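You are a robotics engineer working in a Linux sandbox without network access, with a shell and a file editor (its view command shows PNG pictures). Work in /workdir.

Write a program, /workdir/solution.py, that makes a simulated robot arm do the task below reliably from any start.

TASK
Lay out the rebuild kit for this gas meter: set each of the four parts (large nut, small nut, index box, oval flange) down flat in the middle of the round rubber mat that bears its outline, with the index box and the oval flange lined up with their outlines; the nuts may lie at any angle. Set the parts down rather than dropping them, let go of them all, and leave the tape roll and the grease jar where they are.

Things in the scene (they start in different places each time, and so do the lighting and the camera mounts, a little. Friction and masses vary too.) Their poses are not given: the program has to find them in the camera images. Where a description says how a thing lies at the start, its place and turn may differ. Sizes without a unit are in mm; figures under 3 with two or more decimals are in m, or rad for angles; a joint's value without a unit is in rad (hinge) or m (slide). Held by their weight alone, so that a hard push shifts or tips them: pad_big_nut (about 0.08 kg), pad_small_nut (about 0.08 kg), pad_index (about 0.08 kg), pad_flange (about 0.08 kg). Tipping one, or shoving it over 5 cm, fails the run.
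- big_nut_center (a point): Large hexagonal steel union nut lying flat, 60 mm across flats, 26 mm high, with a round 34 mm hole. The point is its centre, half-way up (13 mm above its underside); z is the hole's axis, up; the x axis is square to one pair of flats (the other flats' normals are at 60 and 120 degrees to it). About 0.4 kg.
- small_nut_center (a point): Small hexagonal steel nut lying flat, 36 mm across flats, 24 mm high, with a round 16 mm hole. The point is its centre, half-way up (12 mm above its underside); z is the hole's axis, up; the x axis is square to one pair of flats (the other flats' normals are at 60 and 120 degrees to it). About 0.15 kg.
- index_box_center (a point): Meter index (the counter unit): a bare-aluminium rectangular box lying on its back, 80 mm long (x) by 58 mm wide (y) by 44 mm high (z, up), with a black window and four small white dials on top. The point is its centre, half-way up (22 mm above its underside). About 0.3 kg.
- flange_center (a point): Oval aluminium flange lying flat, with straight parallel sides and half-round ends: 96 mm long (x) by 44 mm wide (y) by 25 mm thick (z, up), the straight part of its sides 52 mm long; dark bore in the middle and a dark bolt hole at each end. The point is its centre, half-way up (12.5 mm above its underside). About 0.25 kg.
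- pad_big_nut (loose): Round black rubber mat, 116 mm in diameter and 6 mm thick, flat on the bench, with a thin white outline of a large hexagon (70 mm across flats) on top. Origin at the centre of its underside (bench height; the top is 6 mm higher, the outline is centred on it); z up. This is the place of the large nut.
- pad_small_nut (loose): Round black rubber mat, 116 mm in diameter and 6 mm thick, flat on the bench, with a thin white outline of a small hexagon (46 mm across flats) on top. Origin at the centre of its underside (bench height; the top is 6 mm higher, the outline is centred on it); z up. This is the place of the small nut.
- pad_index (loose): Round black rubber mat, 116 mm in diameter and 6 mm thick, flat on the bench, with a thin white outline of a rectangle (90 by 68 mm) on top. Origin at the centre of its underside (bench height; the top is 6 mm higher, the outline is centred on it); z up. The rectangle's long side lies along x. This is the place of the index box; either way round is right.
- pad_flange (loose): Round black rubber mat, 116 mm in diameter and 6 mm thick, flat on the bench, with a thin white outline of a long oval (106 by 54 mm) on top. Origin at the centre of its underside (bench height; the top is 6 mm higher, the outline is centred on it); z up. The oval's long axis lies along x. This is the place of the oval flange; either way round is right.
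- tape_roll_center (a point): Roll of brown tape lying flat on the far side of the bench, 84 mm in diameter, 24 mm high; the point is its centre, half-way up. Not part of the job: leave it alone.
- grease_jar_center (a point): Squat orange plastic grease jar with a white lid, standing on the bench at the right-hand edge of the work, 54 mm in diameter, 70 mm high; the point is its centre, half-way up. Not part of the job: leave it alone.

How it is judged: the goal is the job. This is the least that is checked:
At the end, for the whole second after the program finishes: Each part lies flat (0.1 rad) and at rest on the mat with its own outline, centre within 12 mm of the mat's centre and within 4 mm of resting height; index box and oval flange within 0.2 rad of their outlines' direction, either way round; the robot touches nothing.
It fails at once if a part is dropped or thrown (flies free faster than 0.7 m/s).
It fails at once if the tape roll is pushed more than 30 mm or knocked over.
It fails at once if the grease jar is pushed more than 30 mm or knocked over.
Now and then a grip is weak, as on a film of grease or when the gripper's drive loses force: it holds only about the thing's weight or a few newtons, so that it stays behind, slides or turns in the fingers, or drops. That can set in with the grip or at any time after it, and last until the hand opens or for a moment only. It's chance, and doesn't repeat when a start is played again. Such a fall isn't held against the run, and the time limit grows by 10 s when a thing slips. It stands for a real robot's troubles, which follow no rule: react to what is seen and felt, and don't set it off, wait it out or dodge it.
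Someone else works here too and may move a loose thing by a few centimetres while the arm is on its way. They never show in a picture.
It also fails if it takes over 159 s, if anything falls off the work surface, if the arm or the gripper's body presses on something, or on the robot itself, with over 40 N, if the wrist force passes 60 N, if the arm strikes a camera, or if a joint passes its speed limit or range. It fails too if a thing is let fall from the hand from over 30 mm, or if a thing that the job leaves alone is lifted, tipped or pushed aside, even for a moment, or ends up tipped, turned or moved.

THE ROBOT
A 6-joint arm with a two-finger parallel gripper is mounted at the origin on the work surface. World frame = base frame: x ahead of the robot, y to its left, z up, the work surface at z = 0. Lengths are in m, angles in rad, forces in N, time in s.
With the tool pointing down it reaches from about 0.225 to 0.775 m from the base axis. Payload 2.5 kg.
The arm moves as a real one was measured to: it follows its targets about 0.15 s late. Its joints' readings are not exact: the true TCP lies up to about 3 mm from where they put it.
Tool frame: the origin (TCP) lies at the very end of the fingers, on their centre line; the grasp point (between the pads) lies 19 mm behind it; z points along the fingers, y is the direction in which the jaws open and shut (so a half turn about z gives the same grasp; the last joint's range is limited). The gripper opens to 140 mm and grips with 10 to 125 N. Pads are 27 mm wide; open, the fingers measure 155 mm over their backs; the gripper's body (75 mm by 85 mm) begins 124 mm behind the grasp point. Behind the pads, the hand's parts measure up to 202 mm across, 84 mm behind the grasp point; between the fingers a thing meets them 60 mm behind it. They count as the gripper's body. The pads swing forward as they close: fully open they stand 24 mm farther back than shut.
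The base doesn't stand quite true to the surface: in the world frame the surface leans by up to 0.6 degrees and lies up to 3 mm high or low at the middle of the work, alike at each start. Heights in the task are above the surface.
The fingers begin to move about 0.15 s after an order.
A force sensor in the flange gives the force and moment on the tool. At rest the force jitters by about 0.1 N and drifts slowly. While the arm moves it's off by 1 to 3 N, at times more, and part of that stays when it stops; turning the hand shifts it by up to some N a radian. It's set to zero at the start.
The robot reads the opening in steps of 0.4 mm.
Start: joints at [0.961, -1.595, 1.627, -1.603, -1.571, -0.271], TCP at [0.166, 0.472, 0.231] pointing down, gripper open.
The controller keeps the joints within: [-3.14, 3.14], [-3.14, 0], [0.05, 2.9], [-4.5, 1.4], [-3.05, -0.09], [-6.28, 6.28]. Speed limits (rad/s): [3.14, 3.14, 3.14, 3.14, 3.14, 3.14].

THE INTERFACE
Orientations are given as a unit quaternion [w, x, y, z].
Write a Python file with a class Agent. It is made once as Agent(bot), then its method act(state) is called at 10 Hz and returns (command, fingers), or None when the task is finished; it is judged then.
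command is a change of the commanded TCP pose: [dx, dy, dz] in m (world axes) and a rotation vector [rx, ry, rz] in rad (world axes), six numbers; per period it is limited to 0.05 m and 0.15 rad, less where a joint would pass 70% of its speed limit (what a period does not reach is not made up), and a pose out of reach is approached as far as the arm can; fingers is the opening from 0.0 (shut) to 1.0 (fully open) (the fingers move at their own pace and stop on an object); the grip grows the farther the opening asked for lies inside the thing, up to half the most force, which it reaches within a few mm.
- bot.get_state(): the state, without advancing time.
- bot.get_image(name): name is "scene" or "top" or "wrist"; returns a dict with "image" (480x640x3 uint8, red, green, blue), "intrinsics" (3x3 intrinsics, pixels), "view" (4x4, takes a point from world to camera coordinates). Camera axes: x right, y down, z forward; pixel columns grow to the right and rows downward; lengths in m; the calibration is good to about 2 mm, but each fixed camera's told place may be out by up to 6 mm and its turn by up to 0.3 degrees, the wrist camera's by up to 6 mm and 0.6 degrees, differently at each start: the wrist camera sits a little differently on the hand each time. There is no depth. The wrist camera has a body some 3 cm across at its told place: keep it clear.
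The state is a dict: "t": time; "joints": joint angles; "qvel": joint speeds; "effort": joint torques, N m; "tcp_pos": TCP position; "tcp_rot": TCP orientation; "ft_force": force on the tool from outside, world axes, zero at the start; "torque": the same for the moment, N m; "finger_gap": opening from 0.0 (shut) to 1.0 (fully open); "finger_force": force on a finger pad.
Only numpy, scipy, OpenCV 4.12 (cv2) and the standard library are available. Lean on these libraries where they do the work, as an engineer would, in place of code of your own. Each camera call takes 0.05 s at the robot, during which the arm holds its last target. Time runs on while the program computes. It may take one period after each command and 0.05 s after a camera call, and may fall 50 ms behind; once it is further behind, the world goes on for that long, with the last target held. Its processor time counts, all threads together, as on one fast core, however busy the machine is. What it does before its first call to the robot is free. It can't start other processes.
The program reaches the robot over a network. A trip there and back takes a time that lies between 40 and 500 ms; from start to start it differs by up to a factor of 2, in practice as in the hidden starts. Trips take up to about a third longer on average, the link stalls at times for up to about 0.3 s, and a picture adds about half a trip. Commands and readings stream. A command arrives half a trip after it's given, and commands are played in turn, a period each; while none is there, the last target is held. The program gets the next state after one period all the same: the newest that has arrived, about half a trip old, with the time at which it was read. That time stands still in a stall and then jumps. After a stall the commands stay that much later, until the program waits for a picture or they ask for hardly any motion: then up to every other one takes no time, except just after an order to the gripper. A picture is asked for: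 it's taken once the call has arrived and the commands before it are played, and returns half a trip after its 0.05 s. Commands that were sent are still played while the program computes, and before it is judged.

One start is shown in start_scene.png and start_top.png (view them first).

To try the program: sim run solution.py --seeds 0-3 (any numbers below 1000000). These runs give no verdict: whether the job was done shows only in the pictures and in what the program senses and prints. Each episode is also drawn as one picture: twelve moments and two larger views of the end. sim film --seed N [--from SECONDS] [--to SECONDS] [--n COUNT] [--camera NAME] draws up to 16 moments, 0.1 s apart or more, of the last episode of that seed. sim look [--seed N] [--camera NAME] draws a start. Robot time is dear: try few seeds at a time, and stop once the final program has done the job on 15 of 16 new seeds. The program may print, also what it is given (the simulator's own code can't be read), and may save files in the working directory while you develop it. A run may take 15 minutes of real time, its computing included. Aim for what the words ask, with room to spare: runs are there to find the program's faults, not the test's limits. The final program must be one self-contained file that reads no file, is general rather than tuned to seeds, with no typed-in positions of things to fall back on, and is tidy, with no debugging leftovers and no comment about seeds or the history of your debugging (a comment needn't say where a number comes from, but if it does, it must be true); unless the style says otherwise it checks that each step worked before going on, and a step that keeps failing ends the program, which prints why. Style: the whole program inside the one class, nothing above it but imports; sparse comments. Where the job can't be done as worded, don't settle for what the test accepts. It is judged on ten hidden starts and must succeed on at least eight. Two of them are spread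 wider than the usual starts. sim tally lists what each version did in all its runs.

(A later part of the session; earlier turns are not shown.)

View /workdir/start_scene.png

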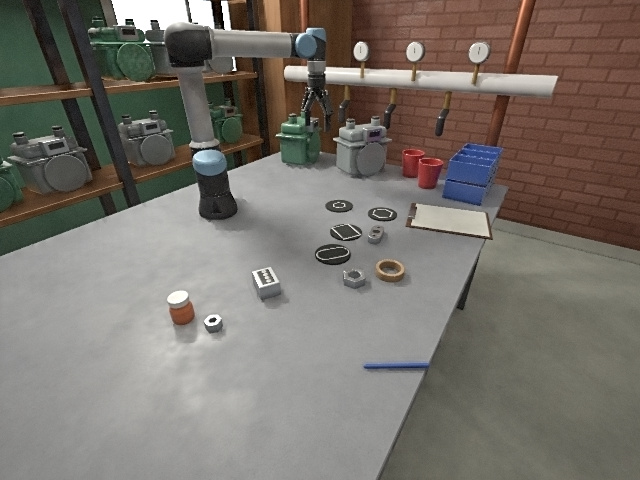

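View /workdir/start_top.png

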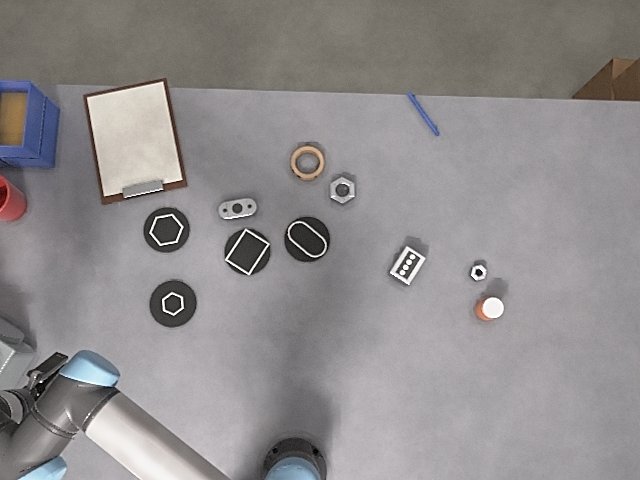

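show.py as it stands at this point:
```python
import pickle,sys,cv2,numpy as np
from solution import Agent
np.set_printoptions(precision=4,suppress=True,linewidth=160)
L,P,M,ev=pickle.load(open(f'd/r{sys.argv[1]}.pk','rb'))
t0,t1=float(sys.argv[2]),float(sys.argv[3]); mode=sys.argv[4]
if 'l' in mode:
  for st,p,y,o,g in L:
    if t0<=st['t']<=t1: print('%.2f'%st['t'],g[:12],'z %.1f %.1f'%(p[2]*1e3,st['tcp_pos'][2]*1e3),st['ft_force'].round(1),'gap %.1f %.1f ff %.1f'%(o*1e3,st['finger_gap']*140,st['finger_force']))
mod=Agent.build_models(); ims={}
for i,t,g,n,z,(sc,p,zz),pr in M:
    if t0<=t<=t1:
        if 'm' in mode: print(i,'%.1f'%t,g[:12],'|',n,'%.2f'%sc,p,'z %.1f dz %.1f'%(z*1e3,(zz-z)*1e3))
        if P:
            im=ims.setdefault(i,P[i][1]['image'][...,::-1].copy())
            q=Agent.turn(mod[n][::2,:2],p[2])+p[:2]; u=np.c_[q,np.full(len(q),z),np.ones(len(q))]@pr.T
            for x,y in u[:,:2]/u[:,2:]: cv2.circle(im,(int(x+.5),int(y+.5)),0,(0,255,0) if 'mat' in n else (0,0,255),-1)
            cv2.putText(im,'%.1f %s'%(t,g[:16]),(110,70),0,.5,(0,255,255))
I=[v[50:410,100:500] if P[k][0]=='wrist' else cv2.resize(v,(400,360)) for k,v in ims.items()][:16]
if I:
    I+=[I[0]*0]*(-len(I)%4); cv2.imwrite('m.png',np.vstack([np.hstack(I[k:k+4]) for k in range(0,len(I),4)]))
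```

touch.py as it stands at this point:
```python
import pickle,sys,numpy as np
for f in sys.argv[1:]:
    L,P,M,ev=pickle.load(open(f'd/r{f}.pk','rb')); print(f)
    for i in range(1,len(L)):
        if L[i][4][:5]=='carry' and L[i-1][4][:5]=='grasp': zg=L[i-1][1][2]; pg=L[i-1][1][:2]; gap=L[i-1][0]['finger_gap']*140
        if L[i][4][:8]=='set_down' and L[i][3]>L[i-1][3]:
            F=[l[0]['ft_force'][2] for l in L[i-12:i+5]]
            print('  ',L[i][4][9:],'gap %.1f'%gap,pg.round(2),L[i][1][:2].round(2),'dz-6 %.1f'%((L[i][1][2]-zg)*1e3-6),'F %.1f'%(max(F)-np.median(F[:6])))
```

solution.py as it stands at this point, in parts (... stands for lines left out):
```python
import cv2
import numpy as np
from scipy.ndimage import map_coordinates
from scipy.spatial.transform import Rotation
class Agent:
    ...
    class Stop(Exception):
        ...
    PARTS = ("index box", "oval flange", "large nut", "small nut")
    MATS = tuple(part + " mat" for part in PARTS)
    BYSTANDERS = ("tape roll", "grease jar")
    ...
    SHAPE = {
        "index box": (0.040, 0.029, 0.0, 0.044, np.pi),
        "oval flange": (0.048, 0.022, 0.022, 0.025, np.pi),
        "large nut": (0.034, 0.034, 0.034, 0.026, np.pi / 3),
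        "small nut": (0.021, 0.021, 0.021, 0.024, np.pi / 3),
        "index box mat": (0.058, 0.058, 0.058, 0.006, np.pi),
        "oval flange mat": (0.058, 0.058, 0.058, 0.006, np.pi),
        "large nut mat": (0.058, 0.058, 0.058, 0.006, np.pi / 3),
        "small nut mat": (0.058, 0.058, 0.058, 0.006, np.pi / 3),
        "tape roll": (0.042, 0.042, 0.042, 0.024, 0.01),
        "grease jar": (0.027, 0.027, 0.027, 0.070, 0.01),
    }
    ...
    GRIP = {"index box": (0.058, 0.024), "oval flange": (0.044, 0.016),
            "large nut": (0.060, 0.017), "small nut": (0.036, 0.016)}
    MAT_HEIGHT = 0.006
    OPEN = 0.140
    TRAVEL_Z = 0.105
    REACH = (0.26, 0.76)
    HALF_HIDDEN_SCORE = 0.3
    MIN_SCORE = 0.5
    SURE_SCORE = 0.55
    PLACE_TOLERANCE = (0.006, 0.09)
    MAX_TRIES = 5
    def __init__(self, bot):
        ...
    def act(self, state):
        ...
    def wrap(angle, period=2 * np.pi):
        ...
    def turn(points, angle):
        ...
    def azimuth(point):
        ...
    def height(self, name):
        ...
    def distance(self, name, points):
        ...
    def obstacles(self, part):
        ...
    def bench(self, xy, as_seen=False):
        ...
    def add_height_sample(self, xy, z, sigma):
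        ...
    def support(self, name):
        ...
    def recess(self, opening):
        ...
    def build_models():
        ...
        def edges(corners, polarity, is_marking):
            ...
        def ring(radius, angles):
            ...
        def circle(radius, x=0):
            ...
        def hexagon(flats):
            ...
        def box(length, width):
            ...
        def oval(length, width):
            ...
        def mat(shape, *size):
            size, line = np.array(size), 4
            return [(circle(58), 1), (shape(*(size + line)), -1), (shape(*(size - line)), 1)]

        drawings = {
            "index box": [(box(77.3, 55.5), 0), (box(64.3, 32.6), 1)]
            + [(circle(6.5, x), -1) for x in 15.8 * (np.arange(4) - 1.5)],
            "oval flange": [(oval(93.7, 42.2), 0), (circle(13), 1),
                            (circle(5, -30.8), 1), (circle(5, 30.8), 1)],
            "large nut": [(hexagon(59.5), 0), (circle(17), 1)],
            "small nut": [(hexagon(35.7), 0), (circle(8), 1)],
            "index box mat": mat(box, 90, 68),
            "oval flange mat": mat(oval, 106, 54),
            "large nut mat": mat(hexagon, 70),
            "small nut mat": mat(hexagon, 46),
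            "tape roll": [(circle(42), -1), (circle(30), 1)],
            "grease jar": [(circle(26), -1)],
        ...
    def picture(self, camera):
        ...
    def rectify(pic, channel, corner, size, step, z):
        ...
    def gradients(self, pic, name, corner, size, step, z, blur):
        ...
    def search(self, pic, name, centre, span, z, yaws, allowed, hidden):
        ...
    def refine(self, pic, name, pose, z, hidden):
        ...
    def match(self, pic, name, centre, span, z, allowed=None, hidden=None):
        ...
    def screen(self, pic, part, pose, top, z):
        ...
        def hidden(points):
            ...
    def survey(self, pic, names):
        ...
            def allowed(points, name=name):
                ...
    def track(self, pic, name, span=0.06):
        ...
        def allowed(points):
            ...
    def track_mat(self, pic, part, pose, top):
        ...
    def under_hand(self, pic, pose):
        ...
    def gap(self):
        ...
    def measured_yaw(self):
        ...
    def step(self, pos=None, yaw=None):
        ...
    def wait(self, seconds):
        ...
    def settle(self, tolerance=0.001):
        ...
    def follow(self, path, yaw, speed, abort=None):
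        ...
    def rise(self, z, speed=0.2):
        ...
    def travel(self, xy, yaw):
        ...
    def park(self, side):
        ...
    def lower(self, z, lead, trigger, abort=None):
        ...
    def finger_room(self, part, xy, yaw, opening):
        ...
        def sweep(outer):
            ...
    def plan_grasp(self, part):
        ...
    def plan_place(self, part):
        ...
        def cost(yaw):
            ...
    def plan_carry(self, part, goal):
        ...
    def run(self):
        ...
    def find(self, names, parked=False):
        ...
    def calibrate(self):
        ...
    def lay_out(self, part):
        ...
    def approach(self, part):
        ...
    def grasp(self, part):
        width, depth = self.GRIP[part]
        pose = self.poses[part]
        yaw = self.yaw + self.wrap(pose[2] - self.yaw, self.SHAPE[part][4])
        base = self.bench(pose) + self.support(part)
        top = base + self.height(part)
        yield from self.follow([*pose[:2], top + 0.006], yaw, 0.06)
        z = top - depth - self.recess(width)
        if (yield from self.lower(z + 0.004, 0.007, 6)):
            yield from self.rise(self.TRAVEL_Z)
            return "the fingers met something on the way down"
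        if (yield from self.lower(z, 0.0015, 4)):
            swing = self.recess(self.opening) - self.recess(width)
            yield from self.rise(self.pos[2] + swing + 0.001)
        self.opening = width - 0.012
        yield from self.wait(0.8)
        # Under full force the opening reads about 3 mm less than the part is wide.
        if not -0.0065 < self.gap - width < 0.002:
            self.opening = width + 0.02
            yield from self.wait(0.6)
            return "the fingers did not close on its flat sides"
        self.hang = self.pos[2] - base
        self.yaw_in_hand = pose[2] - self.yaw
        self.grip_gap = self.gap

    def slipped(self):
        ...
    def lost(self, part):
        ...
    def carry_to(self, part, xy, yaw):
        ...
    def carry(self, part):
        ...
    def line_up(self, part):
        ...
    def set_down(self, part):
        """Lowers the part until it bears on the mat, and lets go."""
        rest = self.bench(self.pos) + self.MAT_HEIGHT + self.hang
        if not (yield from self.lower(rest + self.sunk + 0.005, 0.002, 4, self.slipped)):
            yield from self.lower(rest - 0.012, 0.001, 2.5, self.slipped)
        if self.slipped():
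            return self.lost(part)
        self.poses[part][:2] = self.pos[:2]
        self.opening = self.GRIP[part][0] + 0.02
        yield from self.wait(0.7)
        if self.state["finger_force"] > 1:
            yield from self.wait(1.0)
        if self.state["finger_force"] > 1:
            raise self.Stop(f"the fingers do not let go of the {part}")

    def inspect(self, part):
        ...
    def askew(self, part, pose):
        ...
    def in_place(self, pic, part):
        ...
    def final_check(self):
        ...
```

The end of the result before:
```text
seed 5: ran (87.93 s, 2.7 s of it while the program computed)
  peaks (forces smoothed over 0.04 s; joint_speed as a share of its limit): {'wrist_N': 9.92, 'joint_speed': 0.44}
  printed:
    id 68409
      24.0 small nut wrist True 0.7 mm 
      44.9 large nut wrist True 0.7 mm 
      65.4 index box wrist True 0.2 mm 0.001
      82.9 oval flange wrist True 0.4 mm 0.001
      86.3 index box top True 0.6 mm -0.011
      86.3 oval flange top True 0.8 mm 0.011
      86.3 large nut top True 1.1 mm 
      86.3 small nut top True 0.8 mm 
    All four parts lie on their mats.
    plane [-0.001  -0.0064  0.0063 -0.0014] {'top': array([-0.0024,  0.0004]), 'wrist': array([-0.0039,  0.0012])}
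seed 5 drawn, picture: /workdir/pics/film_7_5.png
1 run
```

```bash
cd /workdir; python3 show.py 68409 2 90 m | grep -v final | cut -c1-140; python3 show.py 68409 35 83 x; python3 touch.py 68409
```

View /workdir/m.png

```text
1 4.5 calibrate: | index box mat 0.89 [0.5322 0.0567 1.1786] z 6.0 dz -2.0
1 4.5 calibrate: | index box mat 0.88 [0.5319 0.0563 1.1786] z 4.2 dz -0.1
2 6.5 calibrate: | index box mat 0.87 [0.5338 0.0521 1.1785] z 4.1 dz 0.0
2 6.5 calibrate: | index box mat 0.88 [0.5338 0.0521 1.1785] z 4.1 dz 0.0
3 8.3 calibrate: | index box mat 0.87 [0.5305 0.0489 1.1773] z 4.1 dz -0.1
3 8.3 calibrate: | index box mat 0.84 [0.5305 0.0489 1.1773] z 4.1 dz -0.1
4 9.8 approach:sma | small nut 0.88 [ 0.5303 -0.1367  0.4664] z 22.2 dz -1.8
5 11.1 approach:sma | small nut 0.88 [ 0.5306 -0.1366  0.4677] z 21.9 dz -2.8
6 18.0 line_up:smal | small nut 0.61 [ 0.5562 -0.5142  0.6929] z 48.2 dz -2.4
6 18.0 line_up:smal | small nut mat 0.47 [ 0.5244 -0.4892  0.36  ] z 2.2 dz -0.1
7 19.1 line_up:smal | small nut 0.75 [ 0.5251 -0.4889  0.746 ] z 48.3 dz -1.1
7 19.1 line_up:smal | small nut mat 0.53 [ 0.5241 -0.4889  0.4087] z 2.3 dz -2.1
8 24.0 inspect:smal | small nut 0.79 [ 0.5228 -0.4884  0.7073] z 24.4 dz 4.8
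8 24.0 inspect:smal | small nut mat 0.57 [ 0.5235 -0.4885  0.4099] z 0.4 dz -0.3
9 25.8 approach:lar | large nut 0.88 [ 0.4255 -0.3265  0.258 ] z 21.5 dz 1.8
9 25.8 approach:lar | grease jar 0.89 [ 0.3637 -0.4352 -0.    ] z 64.9 dz -26.5
10 27.1 approach:lar | large nut 0.90 [ 0.4256 -0.3268  0.2567] z 21.6 dz 0.0
11 36.5 line_up:larg | large nut 0.91 [0.5613 0.3201 0.8852] z 66.8 dz -1.9
11 36.5 line_up:larg | large nut mat 0.37 [0.5789 0.3557 0.6092] z 5.8 dz 0.2
12 37.8 line_up:larg | large nut 0.94 [0.5787 0.3554 0.8871] z 55.0 dz -1.7
12 37.8 line_up:larg | large nut mat 0.46 [0.5789 0.3561 0.593 ] z 6.0 dz -0.9
13 44.9 inspect:larg | large nut 0.91 [0.5789 0.3567 0.8971] z 31.7 dz 1.3
13 44.9 inspect:larg | large nut mat 0.51 [0.5787 0.356  0.5928] z 5.7 dz -0.4
14 47.1 approach:ind | index box 0.91 [0.5983 0.1916 3.0757] z 42.6 dz -3.1
14 47.1 approach:ind | oval flange 0.95 [0.4764 0.2177 0.9843] z 24.0 dz 0.7
15 48.4 approach:ind | index box 0.85 [0.5983 0.1916 3.0761] z 42.5 dz -2.6
16 56.7 line_up:inde | index box 0.77 [0.5481 0.0944 1.4905] z 78.0 dz -1.6
16 56.7 line_up:inde | index box mat 0.26 [0.5296 0.0525 1.1858] z 4.0 dz -1.4
17 58.0 line_up:inde | index box 0.79 [0.5414 0.035  1.4886] z 77.7 dz -1.9
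17 58.0 line_up:inde | index box mat 0.52 [0.5301 0.053  1.1779] z 4.0 dz -0.0
18 59.1 line_up:inde | index box 0.76 [0.5296 0.0528 1.1836] z 77.8 dz -0.2
18 59.1 line_up:inde | index box mat 0.42 [0.5301 0.053  1.1783] z 3.8 dz -0.3
19 60.1 line_up:inde | index box 0.75 [0.53   0.0531 1.1804] z 62.0 dz -0.3
19 60.1 line_up:inde | index box mat 0.43 [0.5301 0.053  1.1793] z 3.8 dz -0.1
20 65.4 inspect:inde | index box 0.87 [0.5299 0.0527 1.1817] z 47.8 dz -1.4
20 65.4 inspect:inde | index box mat 0.48 [0.5299 0.0529 1.1805] z 3.8 dz 0.0
21 67.2 approach:ova | oval flange 0.95 [0.4762 0.2167 0.9746] z 24.0 dz -0.3
22 68.5 approach:ova | oval flange 0.90 [0.4759 0.2168 0.9567] z 24.0 dz 1.9
23 76.5 line_up:oval | oval flange 0.95 [ 0.6209 -0.0833  1.945 ] z 49.6 dz 0.2
23 76.5 line_up:oval | oval flange mat 0.72 [ 0.6402 -0.1212  1.6338] z 2.6 dz -1.1
24 77.6 line_up:oval | oval flange 0.93 [ 0.6399 -0.121   1.6437] z 49.3 dz -1.5
24 77.6 line_up:oval | oval flange mat 0.45 [ 0.6406 -0.1211  1.6345] z 2.3 dz -0.6
25 82.9 inspect:oval | oval flange 0.96 [ 0.6407 -0.1207  1.6383] z 27.1 dz 2.6
25 82.9 inspect:oval | oval flange mat 0.66 [ 0.6404 -0.1209  1.6369] z 2.1 dz -0.4
68409
   small nut gap 32.7 [ 0.53 -0.14] [ 0.52 -0.49] dz-6 -1.2 F 9.0
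   large nut gap 57.2 [ 0.43 -0.33] [0.58 0.36] dz-6 4.7 F 9.4
   index box gap 55.6 [0.6  0.19] [0.53 0.05] dz-6 0.1 F 10.8
   oval flange gap 40.8 [0.48 0.22] [ 0.64 -0.12] dz-6 -1.5 F 11.3
```

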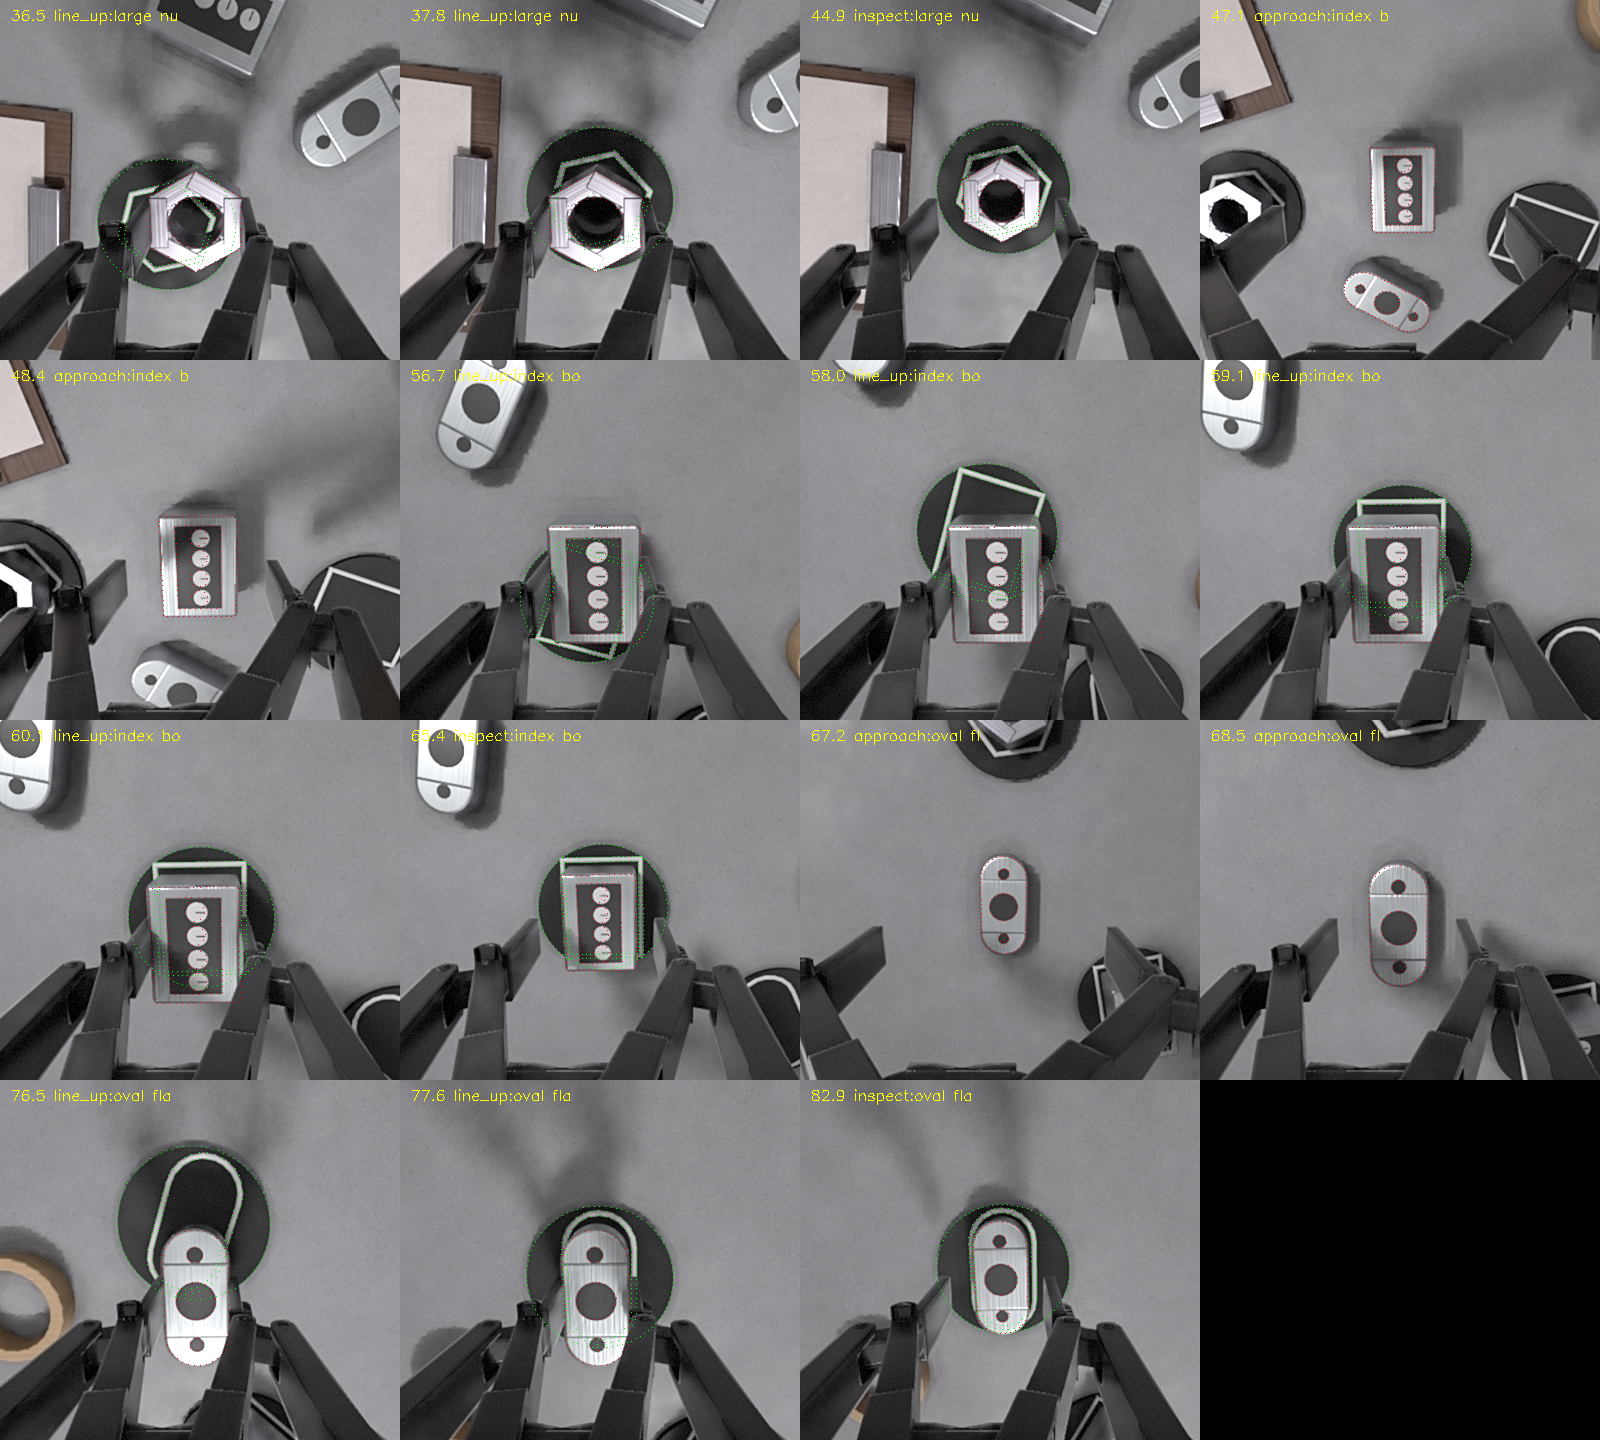

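```bash
cd /workdir; sed -n '1,125p;195,600p' solution.py; awk 'length>100' solution.py | wc -l
```

```text
import cv2
import numpy as np
from scipy.ndimage import map_coordinates
from scipy.spatial.transform import Rotation


class Agent:
    """Finds things by their edges, then picks, sets down and checks one part at a time.

    A pose is (x, y, yaw); parts are gripped across their y axis.
    The job is a generator that yields one command per period.
    """

    class Stop(Exception):
        """The job cannot go on."""

    PARTS = ("index box", "oval flange", "large nut", "small nut")
    MATS = tuple(part + " mat" for part in PARTS)
    BYSTANDERS = ("tape roll", "grease jar")
    # Footprint (half length, half width, corner radius), height, period of the symmetry.
    SHAPE = {
        "index box": (0.040, 0.029, 0.0, 0.044, np.pi),
        "oval flange": (0.048, 0.022, 0.022, 0.025, np.pi),
        "large nut": (0.034, 0.034, 0.034, 0.026, np.pi / 3),
        "small nut": (0.021, 0.021, 0.021, 0.024, np.pi / 3),
        "index box mat": (0.058, 0.058, 0.058, 0.006, np.pi),
        "oval flange mat": (0.058, 0.058, 0.058, 0.006, np.pi),
        "large nut mat": (0.058, 0.058, 0.058, 0.006, np.pi / 3),
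        "small nut mat": (0.058, 0.058, 0.058, 0.006, np.pi / 3),
        "tape roll": (0.042, 0.042, 0.042, 0.024, 0.01),
        "grease jar": (0.027, 0.027, 0.027, 0.070, 0.01),
    }
    # Width between the gripped faces, and how far the fingers reach down them.
    GRIP = {"index box": (0.058, 0.024), "oval flange": (0.044, 0.016),
            "large nut": (0.060, 0.017), "small nut": (0.036, 0.016)}
    MAT_HEIGHT = 0.006
    OPEN = 0.140
    TRAVEL_Z = 0.105
    REACH = (0.26, 0.76)
    HALF_HIDDEN_SCORE = 0.3
    MIN_SCORE = 0.5
    SURE_SCORE = 0.55
    PLACE_TOLERANCE = (0.006, 0.09)
    MAX_TRIES = 5

    def __init__(self, bot):
        self.bot = bot
        self.models = self.build_models()
        self.poses = {}
        self.camera_shift = {"top": np.zeros(2), "wrist": np.zeros(2)}
        self.height_samples = []
        self.plane = np.zeros(4)
        self.opening = self.OPEN
        self.job = self.run()

    def act(self, state):
        self.state = state
        try:
            return next(self.job, None)
        except self.Stop as reason:
            print(f"Stopped: {reason}")
            return None

    # Geometry

    @staticmethod
    def wrap(angle, period=2 * np.pi):
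        return (angle + period / 2) % period - period / 2

    @staticmethod
    def turn(points, angle):
        c, s = np.cos(angle), np.sin(angle)
        return np.asarray(points) @ np.array([[c, s], [-s, c]])

    @staticmethod
    def azimuth(point):
        return np.arctan2(point[1], point[0])

    def height(self, name):
        return self.SHAPE[name][3]

    def distance(self, name, points):
        """Signed distance of points from a thing's footprint."""
        a, b, r = self.SHAPE[name][:3]
        pose = self.poses[name]
        q = np.abs(self.turn(points - pose[:2], -pose[2])) - [a - r, b - r]
        return np.linalg.norm(np.maximum(q, 0), axis=-1) + np.minimum(q.max(-1), 0) - r

    def obstacles(self, part):
        return [name for name in self.PARTS + self.BYSTANDERS if name != part]

    def bench(self, xy, as_seen=False):
        """Height of the bench; as_seen adds the wrist camera's own error of height."""
        return self.plane @ [1, xy[0] - 0.5, xy[1], as_seen]

    def add_height_sample(self, xy, z, sigma):
        self.height_samples.append(np.array([1, xy[0] - 0.5, xy[1], 1, z]) / sigma)
        prior = np.diag(1 / np.array([0.0025, 0.007, 0.007, 0.003]))
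        rows = np.vstack([self.height_samples, np.c_[prior, np.zeros(4)]])
        self.plane = np.linalg.lstsq(rows[:, :4], rows[:, 4], rcond=None)[0]

    def support(self, name):
        """Height above the bench of what a thing lies on."""
        if name not in self.PARTS or name not in self.poses:
            return 0.0
        outside = min(self.distance(mat, self.poses[name][:2]) for mat in self.MATS)
        return np.interp(outside, [0, self.SHAPE[name][1]], [self.MAT_HEIGHT, 0])

    def recess(self, opening):
        """How far behind the TCP the fingertips stand."""
        return 0.024 * (opening / self.OPEN) ** 2.4

    # Vision

    @staticmethod
    def build_models():
        """Edges of each top face as rows (x, y, outward normal, polarity, is_marking); drawn in mm.

        Polarity is +1 where the inside is darker, -1 where it is brighter, 0 if either.
        The parts' top faces look slightly smaller than their overall sizes.
        """
        def edges(corners, polarity, is_marking):
            rows = []
            for a, b in zip(corners, np.roll(corners, -1, axis=0)):
                length = np.linalg.norm(b - a)
        The model averaged over a sector of yaws picks candidates; these are tried at each yaw.
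        Rim and markings must both fit, or an empty outline would pass for its part.
        """
        step = 0.0022 if pic["camera"] == "top" else 0.0015
        model = self.models[name]
        half = int(np.linalg.norm(model[:, :2], axis=1).max() / step) + 5
        count = np.ceil(np.broadcast_to(span, 2) / step).astype(int) + half
        corner = centre - count * step
        grid = corner + step * np.dstack(np.meshgrid(*map(np.arange, 2 * count + 1)))
        gx, gy = self.gradients(pic, name, corner, 2 * count + 1, step, z, 0.8)
        size, angle = cv2.cartToPolar(gx, gy)
        weight = size ** 2 / (size ** 2 + 9) * ~hidden(grid)
        field = np.dstack([f(k * angle) * weight for k in (1, 2) for f in (np.cos, np.sin)])

        signed = 0.6 * model[:, 4]
        either = 1 - np.abs(signed)
        groups = (model[:, 5:] == np.unique(model[:, 5])).astype(np.float32)
        groups /= groups.sum(axis=0)
        width = field.shape[1]
        best = (0.0, np.r_[centre, 0.0])
        for sector in np.array_split(yaws, 1 + len(yaws) // 14 * (name in self.PARTS)):
            cells = np.rint([self.turn(model[:, :2], yaw) / step for yaw in sector]).astype(int)
            normal = np.arctan2(model[:, 3], model[:, 2]) + sector[:, None]
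            taps = np.dstack([signed * np.cos(normal), signed * np.sin(normal),
                              either * np.cos(2 * normal), either * np.sin(2 * normal)])
            taps = taps.astype(np.float32) * groups.sum(axis=1)[:, None]
            template = np.zeros((2 * half + 1, 2 * half + 1, 4), np.float32)
            np.add.at(template, (cells[..., 1] + half, cells[..., 0] + half), taps)
            rough = cv2.matchTemplate(field, template, cv2.TM_CCORR)
            peaks = np.argwhere((rough == cv2.dilate(rough, np.ones((5, 5)))) & (rough > 0))
            peaks = peaks[allowed(grid[tuple(peaks.T + half)])]
            for peak in peaks[np.argsort(-rough[tuple(peaks.T)])[:6]] + half:
                places = (peak + np.mgrid[-2:3, -2:3].reshape(2, -1).T) @ [width, 1]
                samples = field.reshape(-1, 4).take(places[:, None, None] + cells @ [1, width], 0)
                score = np.einsum("pyek,yek->pye", samples, taps) @ (groups > 0)
                score = np.maximum(score, 0).prod(axis=-1) ** (1 / groups.shape[1])
                i, j = np.unravel_index(score.argmax(), score.shape)
                if score[i, j] > best[0]:
                    best = (float(score[i, j]), np.r_[grid.reshape(-1, 2)[places[i]], sector[j]])
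        return best

    def refine(self, pic, name, pose, z, hidden):
        """Fits pose and apparent scale to the nearest edges."""
        step = 0.001 if pic["camera"] == "top" else 0.0005
        model, corner = self.models[name], pose[:2] - 0.07
        gx, gy = self.gradients(pic, name, corner, (0.14 / step,) * 2, step, z, 1.2)
        fit = np.r_[pose, 1.0]
        for reach in (0.003, 0.0025, 0.002, 0.002):
            arm, normal = self.turn(model[:, :2], fit[2]), self.turn(model[:, 2:4], fit[2])
            points = fit[:2] + fit[3] * arm
            offsets = np.linspace(-reach, reach, 21)
            at = ((points[:, None] + offsets[:, None] * normal[:, None] - corner) / step).T[::-1]
            slope = sum(map_coordinates(g, at, order=1) * n for g, n in zip((gx, gy), normal.T))
            slope = np.where(model[:, 4] == 0, np.abs(slope), np.maximum(slope * model[:, 4], 0))
            strength = slope.max(axis=0)
            crest = np.maximum(slope - 0.7 * strength, 0) + 1e-9
            miss = offsets @ crest / crest.sum(axis=0)
            weight = strength ** 2 / (strength ** 2 + 9) * ~hidden(points)
            jacobian = np.c_[normal, arm[:, 0] * normal[:, 1] - arm[:, 1] * normal[:, 0],
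                             (arm * normal).sum(axis=1)]
            change = np.zeros(4)
            for _ in range(4):
                w = weight / (1 + ((miss - jacobian @ change) / step) ** 2)
                change = np.linalg.solve(jacobian.T * w @ jacobian + 1e-4 * np.eye(4),
                                         jacobian.T * w @ miss)
            fit += change
        return fit[:3], fit[3]

    def match(self, pic, name, centre, span, z, allowed=None, hidden=None):
        """Returns score, pose, and the height of the top face that its size suggests."""
        a, period = self.SHAPE[name][0], self.SHAPE[name][4]
        yaws = np.arange(0, period, 0.004 / a)
        allowed = allowed or (lambda p: np.linalg.norm(p - centre, axis=-1) < span)
        hidden = hidden or (lambda p: np.zeros(p.shape[:-1], bool))
        score, pose = self.search(pic, name, centre, span, z, yaws, allowed, hidden)
        pose, scale = self.refine(pic, name, pose, z, hidden)
        return score, pose, pic["eye"][2] - (pic["eye"][2] - z) / scale

    def screen(self, pic, part, pose, top, z):
        """A test for the points at height z that a part hides from the camera."""
        a, b, r = self.SHAPE[part][:3]

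        def hidden(points):
            result = np.zeros(points.shape[:-1], bool)
            for level in np.linspace(top - self.height(part), top, 3):
                share = (pic["eye"][2] - level) / (pic["eye"][2] - z)
                ray = pic["eye"][:2] + (points - pic["eye"][:2]) * share
                q = np.abs(self.turn(ray - pose[:2], -pose[2])) - [a - r, b - r]
                result |= np.linalg.norm(np.maximum(q, 0), axis=-1) < r + 0.002
            return result
        return hidden

    def survey(self, pic, names):
        """Searches the whole work area in a top picture; returns the names not found."""
        missing = []
        for name in names:
            self.poses.pop(name, None)
        for name in names:
            def allowed(points, name=name):
                ok = np.abs(np.linalg.norm(points, axis=-1) - 0.56) < 0.36
                for other in self.poses:
                    if name not in self.PARTS or other not in self.MATS:
                        ok &= self.distance(other, points) > 0.6 * self.SHAPE[name][1]
                return ok

            score, pose, _ = self.match(pic, name, np.array([0.5, 0.0]), np.array([0.4, 0.68]),
                                        self.height(name), allowed=allowed)
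            if score > self.SURE_SCORE:
                self.poses[name] = pose
            else:
                missing.append(name)
        return missing

    def track(self, pic, name, span=0.06):
        """Finds a thing again near where it was; returns whether it was seen."""
        def allowed(points):
            ok = np.linalg.norm(points - centre, axis=-1) < span
            if name in self.PARTS:
                for other in self.obstacles(name):
                    ok &= self.distance(other, points) > 0
            return ok

        centre = self.poses[name][:2]
        base = self.bench(centre, as_seen=True) + self.height(name)
        support = self.support(name)
        score, pose, top = self.match(pic, name, centre, span, base + support, allowed=allowed)
        if score < self.MIN_SCORE:
            return False
        self.poses[name] = pose
        if self.under_hand(pic, pose) and abs(top - base - support) < 0.012:
            self.add_height_sample(pose[:2], top - self.height(name) - support,
                                   0.001 if name in self.MATS else 0.003)
        return True

    def track_mat(self, pic, part, pose, top):
        """Finds a part's mat again while the part hides some of it."""
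        mat = part + " mat"
        centre = self.poses[mat][:2]
        level = self.bench(centre, as_seen=True) + self.MAT_HEIGHT
        score, pose, seen_level = self.match(pic, mat, centre, 0.06, level,
                                             hidden=self.screen(pic, part, pose, top, level))
        if score < self.HALF_HIDDEN_SCORE:
            return False
        self.poses[mat] = pose
        if self.under_hand(pic, pose):
            self.add_height_sample(pose, seen_level - self.MAT_HEIGHT, 0.001)
        return True

    def under_hand(self, pic, pose):
        return pic["camera"] == "wrist" and np.linalg.norm(pose[:2] - self.pos[:2]) < 0.025

    # Motion

    @property
    def gap(self):
        return self.state["finger_gap"] * self.OPEN

    def measured_yaw(self):
        x_axis = Rotation.from_quat(self.state["tcp_rot"], scalar_first=True).apply([1, 0, 0])
        return self.azimuth(x_axis)

    def step(self, pos=None, yaw=None):
        pos = self.pos if pos is None else np.array(pos, float)
        yaw = self.yaw if yaw is None else yaw
        command = np.r_[pos - self.pos, 0, 0, yaw - self.yaw]
        self.pos, self.yaw = pos, yaw
        return command, float(np.clip(self.opening / self.OPEN, 0, 1))

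    def wait(self, seconds):
        end = self.state["t"] + seconds
        while self.state["t"] < end - 0.02:
            yield self.step()

    def settle(self, tolerance=0.001):
        """Waits for the arm; if it rests elsewhere, that is taken as the commanded pose."""
        start = self.state["t"]
        while self.state["t"] < start + 1.5:
            yield self.step()
            if (np.linalg.norm(self.state["tcp_pos"] - self.pos) < tolerance
                    and abs(self.wrap(self.measured_yaw() - self.yaw)) < 0.01):
                return
        self.pos = np.array(self.state["tcp_pos"])
        self.yaw += self.wrap(self.measured_yaw() - self.yaw)

    def follow(self, path, yaw, speed, abort=None):
        """Runs smoothly along a polyline, unless abort() breaks it off."""
        path = np.vstack([self.pos, path])
        along = np.r_[0, np.cumsum(np.linalg.norm(np.diff(path, axis=0), axis=1) + 1e-9)]
        first_yaw, yaw = self.yaw, self.yaw if yaw is None else yaw
        cruise = max(along[-1] / speed, abs(yaw - first_yaw) / 1.2, 0.1)
        ramp = np.hanning(int(np.clip(cruise * 10, 2, 6)) + 2)[1:-1]
        rates = np.convolve(np.ones(int(np.ceil(cruise * 10))), ramp)
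        for share in np.cumsum(rates) / rates.sum():
            if abort and abort():
                return
            yield self.step([np.interp(share * along[-1], along, axis) for axis in path.T],
                            first_yaw + share * (yaw - first_yaw))

    def rise(self, z, speed=0.2):
        yield from self.follow([*self.pos[:2], z], None, speed)

    def travel(self, xy, yaw):
        """Takes the empty hand round the base, above everything on the bench."""
        if self.pos[2] < self.TRAVEL_Z - 0.01:
            yield from self.rise(self.TRAVEL_Z)
        self.opening = self.OPEN
        ends = [[np.hypot(*p[:2]), self.azimuth(p), z]
                for p, z in ((self.pos, self.pos[2]), (xy, self.TRAVEL_Z))]
        radius, angle, z = np.linspace(*ends, 30).T
        yield from self.follow(np.c_[radius * np.cos(angle), radius * np.sin(angle), z], yaw, 0.35)
        yield from self.settle(0.002)

    def park(self, side):
        """Clears the top camera's view of the work."""
        angle = 1.3 * side
        yield from self.travel(self.turn([0.33, 0], angle), np.clip(self.yaw, angle - 2, angle + 2))

    def lower(self, z, lead, trigger, abort=None):
        """Goes down to z, the command never more than lead ahead of the arm; True on contact."""
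        yield from self.settle(0.0005)
        rest_force = self.state["ft_force"][2]
        deadline = self.state["t"] + 2 + (self.pos[2] - z) / lead
        presses = 0
        while self.state["t"] < deadline and not (abort and abort()):
            now = self.state["tcp_pos"][2]
            presses = presses + 1 if self.state["ft_force"][2] - rest_force > trigger else 0
            if presses > 1:
                return True
            if presses:
                yield self.step([*self.pos[:2], now])
            elif now > z + 0.0005:
                target = max(z, now - lead, self.pos[2] - lead / 2)
                yield self.step([*self.pos[:2], min(target, self.pos[2])])
            else:
                break
        return False

    # Planning

    def finger_room(self, part, xy, yaw, opening):
        """Least distance between the opened fingers and the other things."""
        def sweep(outer):
            points = [[x, side * y] for x in (-0.014, 0, 0.014) for side in (-1, 1)
                      for y in np.linspace(self.GRIP[part][0] / 2, outer, 4)]
            return xy + self.turn(points, yaw)

        # Only the jar is tall enough to meet the links that stand out above the pads.
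        backs = {name: 0.03 if name == "grease jar" else 0.009 for name in self.obstacles(part)}
        return min(self.distance(name, sweep(opening / 2 + back)).min()
                   for name, back in backs.items())

    def plan_grasp(self, part):
        """Returns cost, yaw of the hand and opening for the best grasp."""
        pose = self.poses[part]
        period = self.SHAPE[part][4]
        options = []
        for yaw in pose[2] + period * np.arange(-12, 13):
            twist = abs(yaw - self.azimuth(pose))
            if twist > 2.2:
                continue
            for margin in (0.013, 0.009, 0.006):
                opening = self.GRIP[part][0] + 2 * margin
                room = self.finger_room(part, pose[:2], yaw, opening)
                cost = (400 * max(0.012 - room, 0) + 150 * (0.013 - margin)
                        + 0.4 * abs(yaw - self.yaw) + 0.2 * twist)
                options.append((cost, yaw, opening))
        return min(options)

    def plan_place(self, part):
        """Yaw of the hand over the mat."""
        mat = self.poses[part + " mat"]
        yaws = mat[2] - self.yaw_in_hand + self.SHAPE[part][4] * np.arange(-12, 13)

        def cost(yaw):
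            room = self.finger_room(part, mat[:2], yaw, self.GRIP[part][0] + 0.02)
            return (400 * max(0.012 - room, 0) + 0.4 * abs(yaw - self.yaw)
                    + 3 * max(abs(yaw - self.azimuth(mat)) - 1.8, 0))
        return min(yaws, key=cost)

    def plan_carry(self, part, goal):
        """A low curve that keeps away from other things: x, y and lift above the bench."""
        start = self.pos[:2]
        reach = max(np.hypot(*self.SHAPE[part][:2]), self.GRIP[part][0] / 2 + 0.015)
        u = np.linspace(0, 1, 40)[:, None]
        offsets = np.mgrid[-6:7, -6:7].reshape(2, -1).T * 0.05
        thirds = [(start + (goal - start) * k / 3 + offsets)[:, None] for k in (1, 2)]
        curves = ((1 - u) ** 3 * start + 3 * u * (1 - u) ** 2 * thirds[0]
                  + 3 * u ** 2 * (1 - u) * thirds[1] + u ** 3 * goal)
        radius = np.linalg.norm(curves, axis=-1)
        toll = 1 + 2000 * np.abs(radius - np.clip(radius, *self.REACH))
        lift = np.full(radius.shape, self.GRIP[part][1] + 0.012)
        for name in self.obstacles(part):
            room = self.distance(name, curves) - reach
            toll += (600 if name in self.BYSTANDERS else 150) * np.maximum(0.04 - room, 0)
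            near = room < (0.01 if name in self.BYSTANDERS else 0.04)
            lift = np.maximum(lift, near * (self.support(name) + self.height(name) + 0.016))
        lengths = np.linalg.norm(np.gradient(curves, axis=1), axis=-1)
        best = (toll * lengths).sum(axis=1).argmin()
        along = np.cumsum(lengths[best])
        lift = (lift[best] - 0.4 * np.abs(along[:, None] - along)).max(axis=1)
        return np.c_[curves[best], lift]

    # The job

    def run(self):
        self.pos, self.yaw = np.array(self.state["tcp_pos"]), self.measured_yaw()
        yield from self.find(self.MATS + self.PARTS + self.BYSTANDERS, parked=True)
        yield from self.calibrate()
        tries = dict.fromkeys(self.PARTS, 0)
        waiting = list(self.PARTS)
        while waiting:
            part = min(waiting, key=lambda name: self.plan_grasp(name)[0]
                       + 3 * np.linalg.norm(self.poses[name][:2] - self.pos[:2]))
            while True:
                tries[part] += 1
                trouble = yield from self.lay_out(part)
                if not trouble:
                    break
                print(f"{part}: {trouble}")
                if tries[part] >= self.MAX_TRIES:
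                    yield from self.rise(self.TRAVEL_Z)
                    raise self.Stop(f"the {part} is not in place after {tries[part]} tries")
            waiting.remove(part)
            if not waiting:
                waiting = yield from self.final_check()
        print("All four parts lie on their mats.")

    def find(self, names, parked=False):
        side = 1 if self.pos[1] > 0 else -1
        for attempt in range(3):
            if attempt or not parked:
                yield from self.park(side)
                side = -side
            names = self.survey(self.picture("top"), names)
            if not names:
                return
        raise self.Stop("cannot find the " + ", the ".join(names))

    def calibrate(self):
        """The wrist camera's error turns with the hand, so three turns over a mat reveal it."""
        for mat in sorted(self.MATS, key=lambda name: abs(self.azimuth(self.poses[name]))):
            from_top = self.poses[mat][:2]
            rows, seen = [], []
            for turn in (1.2, 0, -1.2):
                yield from self.travel(from_top, self.azimuth(from_top) + turn)
                pic = self.picture("wrist")
                if not (self.track(pic, mat) and self.track(pic, mat, 0.01)):
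                    break
                rows.append(np.c_[np.eye(2), -self.turn(np.eye(2), self.yaw).T])
                seen.append(self.poses[mat][:2])
            else:
                rows, seen = np.vstack(rows), np.concatenate(seen)
                fit = np.linalg.lstsq(rows, seen, rcond=None)[0]
                if np.abs(rows @ fit - seen).max() > 0.002 or np.linalg.norm(fit[2:]) > 0.016:
                    continue
                self.camera_shift["wrist"] = fit[2:]
                if np.linalg.norm(fit[:2] - from_top) < 0.018:
                    self.camera_shift["top"] = fit[:2] - from_top
                for pose in self.poses.values():
                    pose[:2] += self.camera_shift["top"]
                self.poses[mat][:2] = fit[:2]
                return
        raise self.Stop("the wrist camera's views of the mats do not agree")

    def lay_out(self, part):
        """One try at a part; returns what went wrong, if anything."""
        for stage in (self.approach, self.grasp, self.carry, self.line_up, self.set_down,
                      self.inspect):
            trouble = yield from stage(part)
            if trouble:
                return trouble

    def approach(self, part):
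        """Brings the open hand just above the part, following it if it has moved."""
        yield from self.travel(self.poses[part][:2], self.plan_grasp(part)[1])
        pic = self.picture("wrist")
        if not (self.track(pic, part) or self.track(pic, part, 0.12)):
            yield from self.find([part])
            return "not where it was expected"
        for name in self.obstacles(part):
            if np.linalg.norm(self.poses[name][:2] - self.pos[:2]) < 0.16:
                self.track(pic, name, 0.06 if name in self.PARTS else 0.02)
        for _ in range(4):
            _, yaw, opening = self.plan_grasp(part)
            xy = self.poses[part][:2]
            if np.linalg.norm(xy - self.pos[:2]) > 0.02 or abs(yaw - self.yaw) > 0.3:
                yield from self.travel(xy, yaw)
            self.opening = opening + 0.01
            top = self.bench(xy) + self.support(part) + self.height(part)
            yield from self.follow([*xy, top + 0.012], yaw, 0.12)
            yield from self.settle()
            if not self.track(self.picture("wrist"), part):
                return "lost from sight under the hand"
            if np.linalg.norm(self.poses[part][:2] - xy) < 0.005:
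                self.opening = opening
                return None
            yield from self.rise(self.TRAVEL_Z)
        return "does not stay still"

    def grasp(self, part):
        width, depth = self.GRIP[part]
        pose = self.poses[part]
        yaw = self.yaw + self.wrap(pose[2] - self.yaw, self.SHAPE[part][4])
        base = self.bench(pose) + self.support(part)
        top = base + self.height(part)
        yield from self.follow([*pose[:2], top + 0.006], yaw, 0.06)
2
```

```bash
cd /workdir; python3 - <<'E'
s=open('solution.py').read()
def rep(a,b):
    global s
    assert s.count(a)==1,(a,s.count(a)); s=s.replace(a,b)
def block(a,b,new):
    global s
    i=s.index(a); j=s.index(b,i); s=s[:i]+new+s[j:]
rep("circle(26), -1","circle(24.5), -1")
block("    def wait(","    def settle(",'''    def move_fingers(self, opening):
        """Waits until the fingers reach the opening or have closed on something."""
        self.opening = opening
        closing, start = opening < self.gap, self.state["t"]
        last_change, last_gap = start, self.gap
        while self.state["t"] < start + 2 and abs(self.gap - opening) > 0.0015:
            yield self.step()
            if abs(self.gap - last_gap) > 0.0005:
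                last_change, last_gap = self.state["t"], self.gap
            elif closing and self.state["finger_force"] > 1 and self.state["t"] > last_change + 0.15:
                return

''')
rep("""        self.opening = width - 0.012
        yield from self.wait(0.8)
""","""        yield from self.move_fingers(width - 0.012)
""")
rep("""            self.opening = width + 0.02
            yield from self.wait(0.6)
""","""            yield from self.move_fingers(opening)
""")
block("        self.opening = self.GRIP[part][0] + 0.02\n","            raise self.Stop(f\"the fingers do not","""        yield from self.move_fingers(self.GRIP[part][0] + 0.02)
        if self.gap < self.GRIP[part][0] + 0.004:
""")
rep("Returns cost, yaw of the hand and opening for","Returns cost, yaw of the hand, opening and room beside the fingers for")
rep("options.append((cost, yaw, opening))","options.append((cost, yaw, opening, room))")
rep("    def plan_place(",'''    def next_part(self):
        """The waiting part that is near, easy to grasp, and has a free mat."""
        def cost(part):
            mat = self.poses[part + " mat"][:2]
            taken = any(self.distance(name, mat) < 0.045 for name in self.PARTS if name != part)
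            return (self.plan_grasp(part)[0] + 50 * taken
                    + 3 * np.linalg.norm(self.poses[part][:2] - self.pos[:2]))
        return min(self.waiting, key=cost)

    def plan_place(''')
block("        waiting = list(self.PARTS)",'        print("All four','''        while self.waiting:
            part = self.next_part()
            if tries[part] == self.MAX_TRIES:
                yield from self.rise(self.TRAVEL_Z)
                raise self.Stop(f"the {part} is not in place after {tries[part]} tries")
            tries[part] += 1
            trouble = yield from self.lay_out(part)
            if trouble:
                print(f"{part}: {trouble}")
                continue
            self.waiting.remove(part)
            if not self.waiting:
                self.waiting = yield from self.final_check()
''')
rep("        self.job = self.run()","        self.waiting = list(self.PARTS)\n        self.job = self.run()")
rep("    MAX_TRIES = 5","    TIGHT = 0.004\n    MAX_TRIES = 5")
block("            _, yaw, opening = self.plan_grasp(part)","            yield from self.settle()\n            if not self.track(self.picture",'''            _, yaw, opening, room = self.plan_grasp(part)
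            if room < self.TIGHT and self.next_part() != part:
                return "left for later, too close to another thing"
            xy = self.poses[part][:2]
            if np.linalg.norm(xy - self.pos[:2]) > 0.02 or abs(yaw - self.yaw) > 0.3:
                yield from self.travel(xy, yaw)
            self.opening = opening + 0.01
            z = self.bench(xy) + self.support(part) + self.height(part) + 0.01
            if room < self.TIGHT + 0.005:
                z = self.bench(xy) + self.height("grease jar") + 0.005
            yield from self.follow([*xy, z], yaw, 0.12)
''')
block("        top = base + self.height(part)\n        yield from self.follow([*pose",'            yield from self.rise(self.TRAVEL_Z)\n            return "the fingers met','''        opening = self.opening
        tight = self.finger_room(part, pose[:2], yaw, opening) < self.TIGHT
        yield from self.follow([*pose[:2], self.pos[2]], yaw, 0.06)
        yield from self.move_fingers(opening)
        z = base + self.height(part) - depth - self.recess(width)
        if (yield from self.lower(z + 0.004, 0.0015 if tight else 0.007, 5)):
''')
rep("self.recess(self.opening) -","self.recess(opening) -")
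rep("if name not in self.PARTS or name not in self.poses:","if name not in self.PARTS:")
rep('"""Edges of each top face as rows (x, y, outward normal, polarity, is_marking); drawn in mm.','"""Edges of each top face, drawn in mm: rows (x, y, outward normal, polarity, is_marking).')
open('solution.py','w').write(s)
E
OMP_NUM_THREADS=1 python3 off.py | head -36 | awk '{print $2,$(NF-2),$(NF-1)}' | sort | tr '\n' ' '; echo; sim run solution.py --seeds 100-103
```

```text
[] 0.86 0.97] [] 0.87 0.98] [] 0.88 0.98] [] 0.88 0.98] [] 0.88 0.98] [] 0.88 0.98] [] 0.88 0.99] [] 0.88 0.99] [] 0.89 0.98] [] 0.89 0.98] [] 0.89 0.98] [] 0.89 0.98] [] 0.89 0.98] [] 0.89 0.98] [] 0.89 0.98] [] 0.9 0.98] [] 0.9 0.98] [] 0.9 0.98] [] 0.9 0.98] [] 0.9 0.98] [] 0.91 0.97] [] 0.91 0.98] [] 0.91 0.98] [] 0.91 0.98] [] 0.91 0.98] [] 0.91 0.99] [] 0.91 0.99] [] 0.92 0.97] [] 0.92 0.98] [] 0.92 0.98] [] 0.92 0.98] [] 0.92 0.98] [] 0.92 0.98] [] 0.92 0.98] [] 0.92 0.99] [] 0.93 0.98] 
seed 100: ran (84.18 s, 2.17 s of it while the program computed)
  peaks (forces smoothed over 0.04 s; joint_speed as a share of its limit): {'wrist_N': 15.15, 'joint_speed': 0.42}
  printed:
    small nut: slipped out of the fingers
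    All four parts lie on their mats.
seed 101: ran (72.42 s, 2.33 s of it while the program computed)
  peaks (forces smoothed over 0.04 s; joint_speed as a share of its limit): {'wrist_N': 14.72, 'joint_speed': 0.44}
  printed:
    All four parts lie on their mats.
seed 102: ran (81.99 s, 2.18 s of it while the program computed)
  peaks (forces smoothed over 0.04 s; joint_speed as a share of its limit): {'wrist_N': 22.58, 'joint_speed': 0.39}; upsets: ['big_nut was moved 26 mm at 2.9 s']
  printed:
    All four parts lie on their mats.
seed 103: ran (79.9 s, 2.58 s of it while the program computed)
  peaks (forces smoothed over 0.04 s; joint_speed as a share of its limit): {'wrist_N': 10.77, 'joint_speed': 0.38}; upsets: ['big_nut was moved 18 mm at 16.9 s']
  printed:
    All four parts lie on their mats.
seed 100 drawn, picture: /workdir/pics/film_11_100.png
seed 101 drawn, picture: /workdir/pics/film_11_101.png
seed 102 drawn, picture: /workdir/pics/film_11_102.png
seed 103 drawn, picture: /workdir/pics/film_11_103.png
4 run
```

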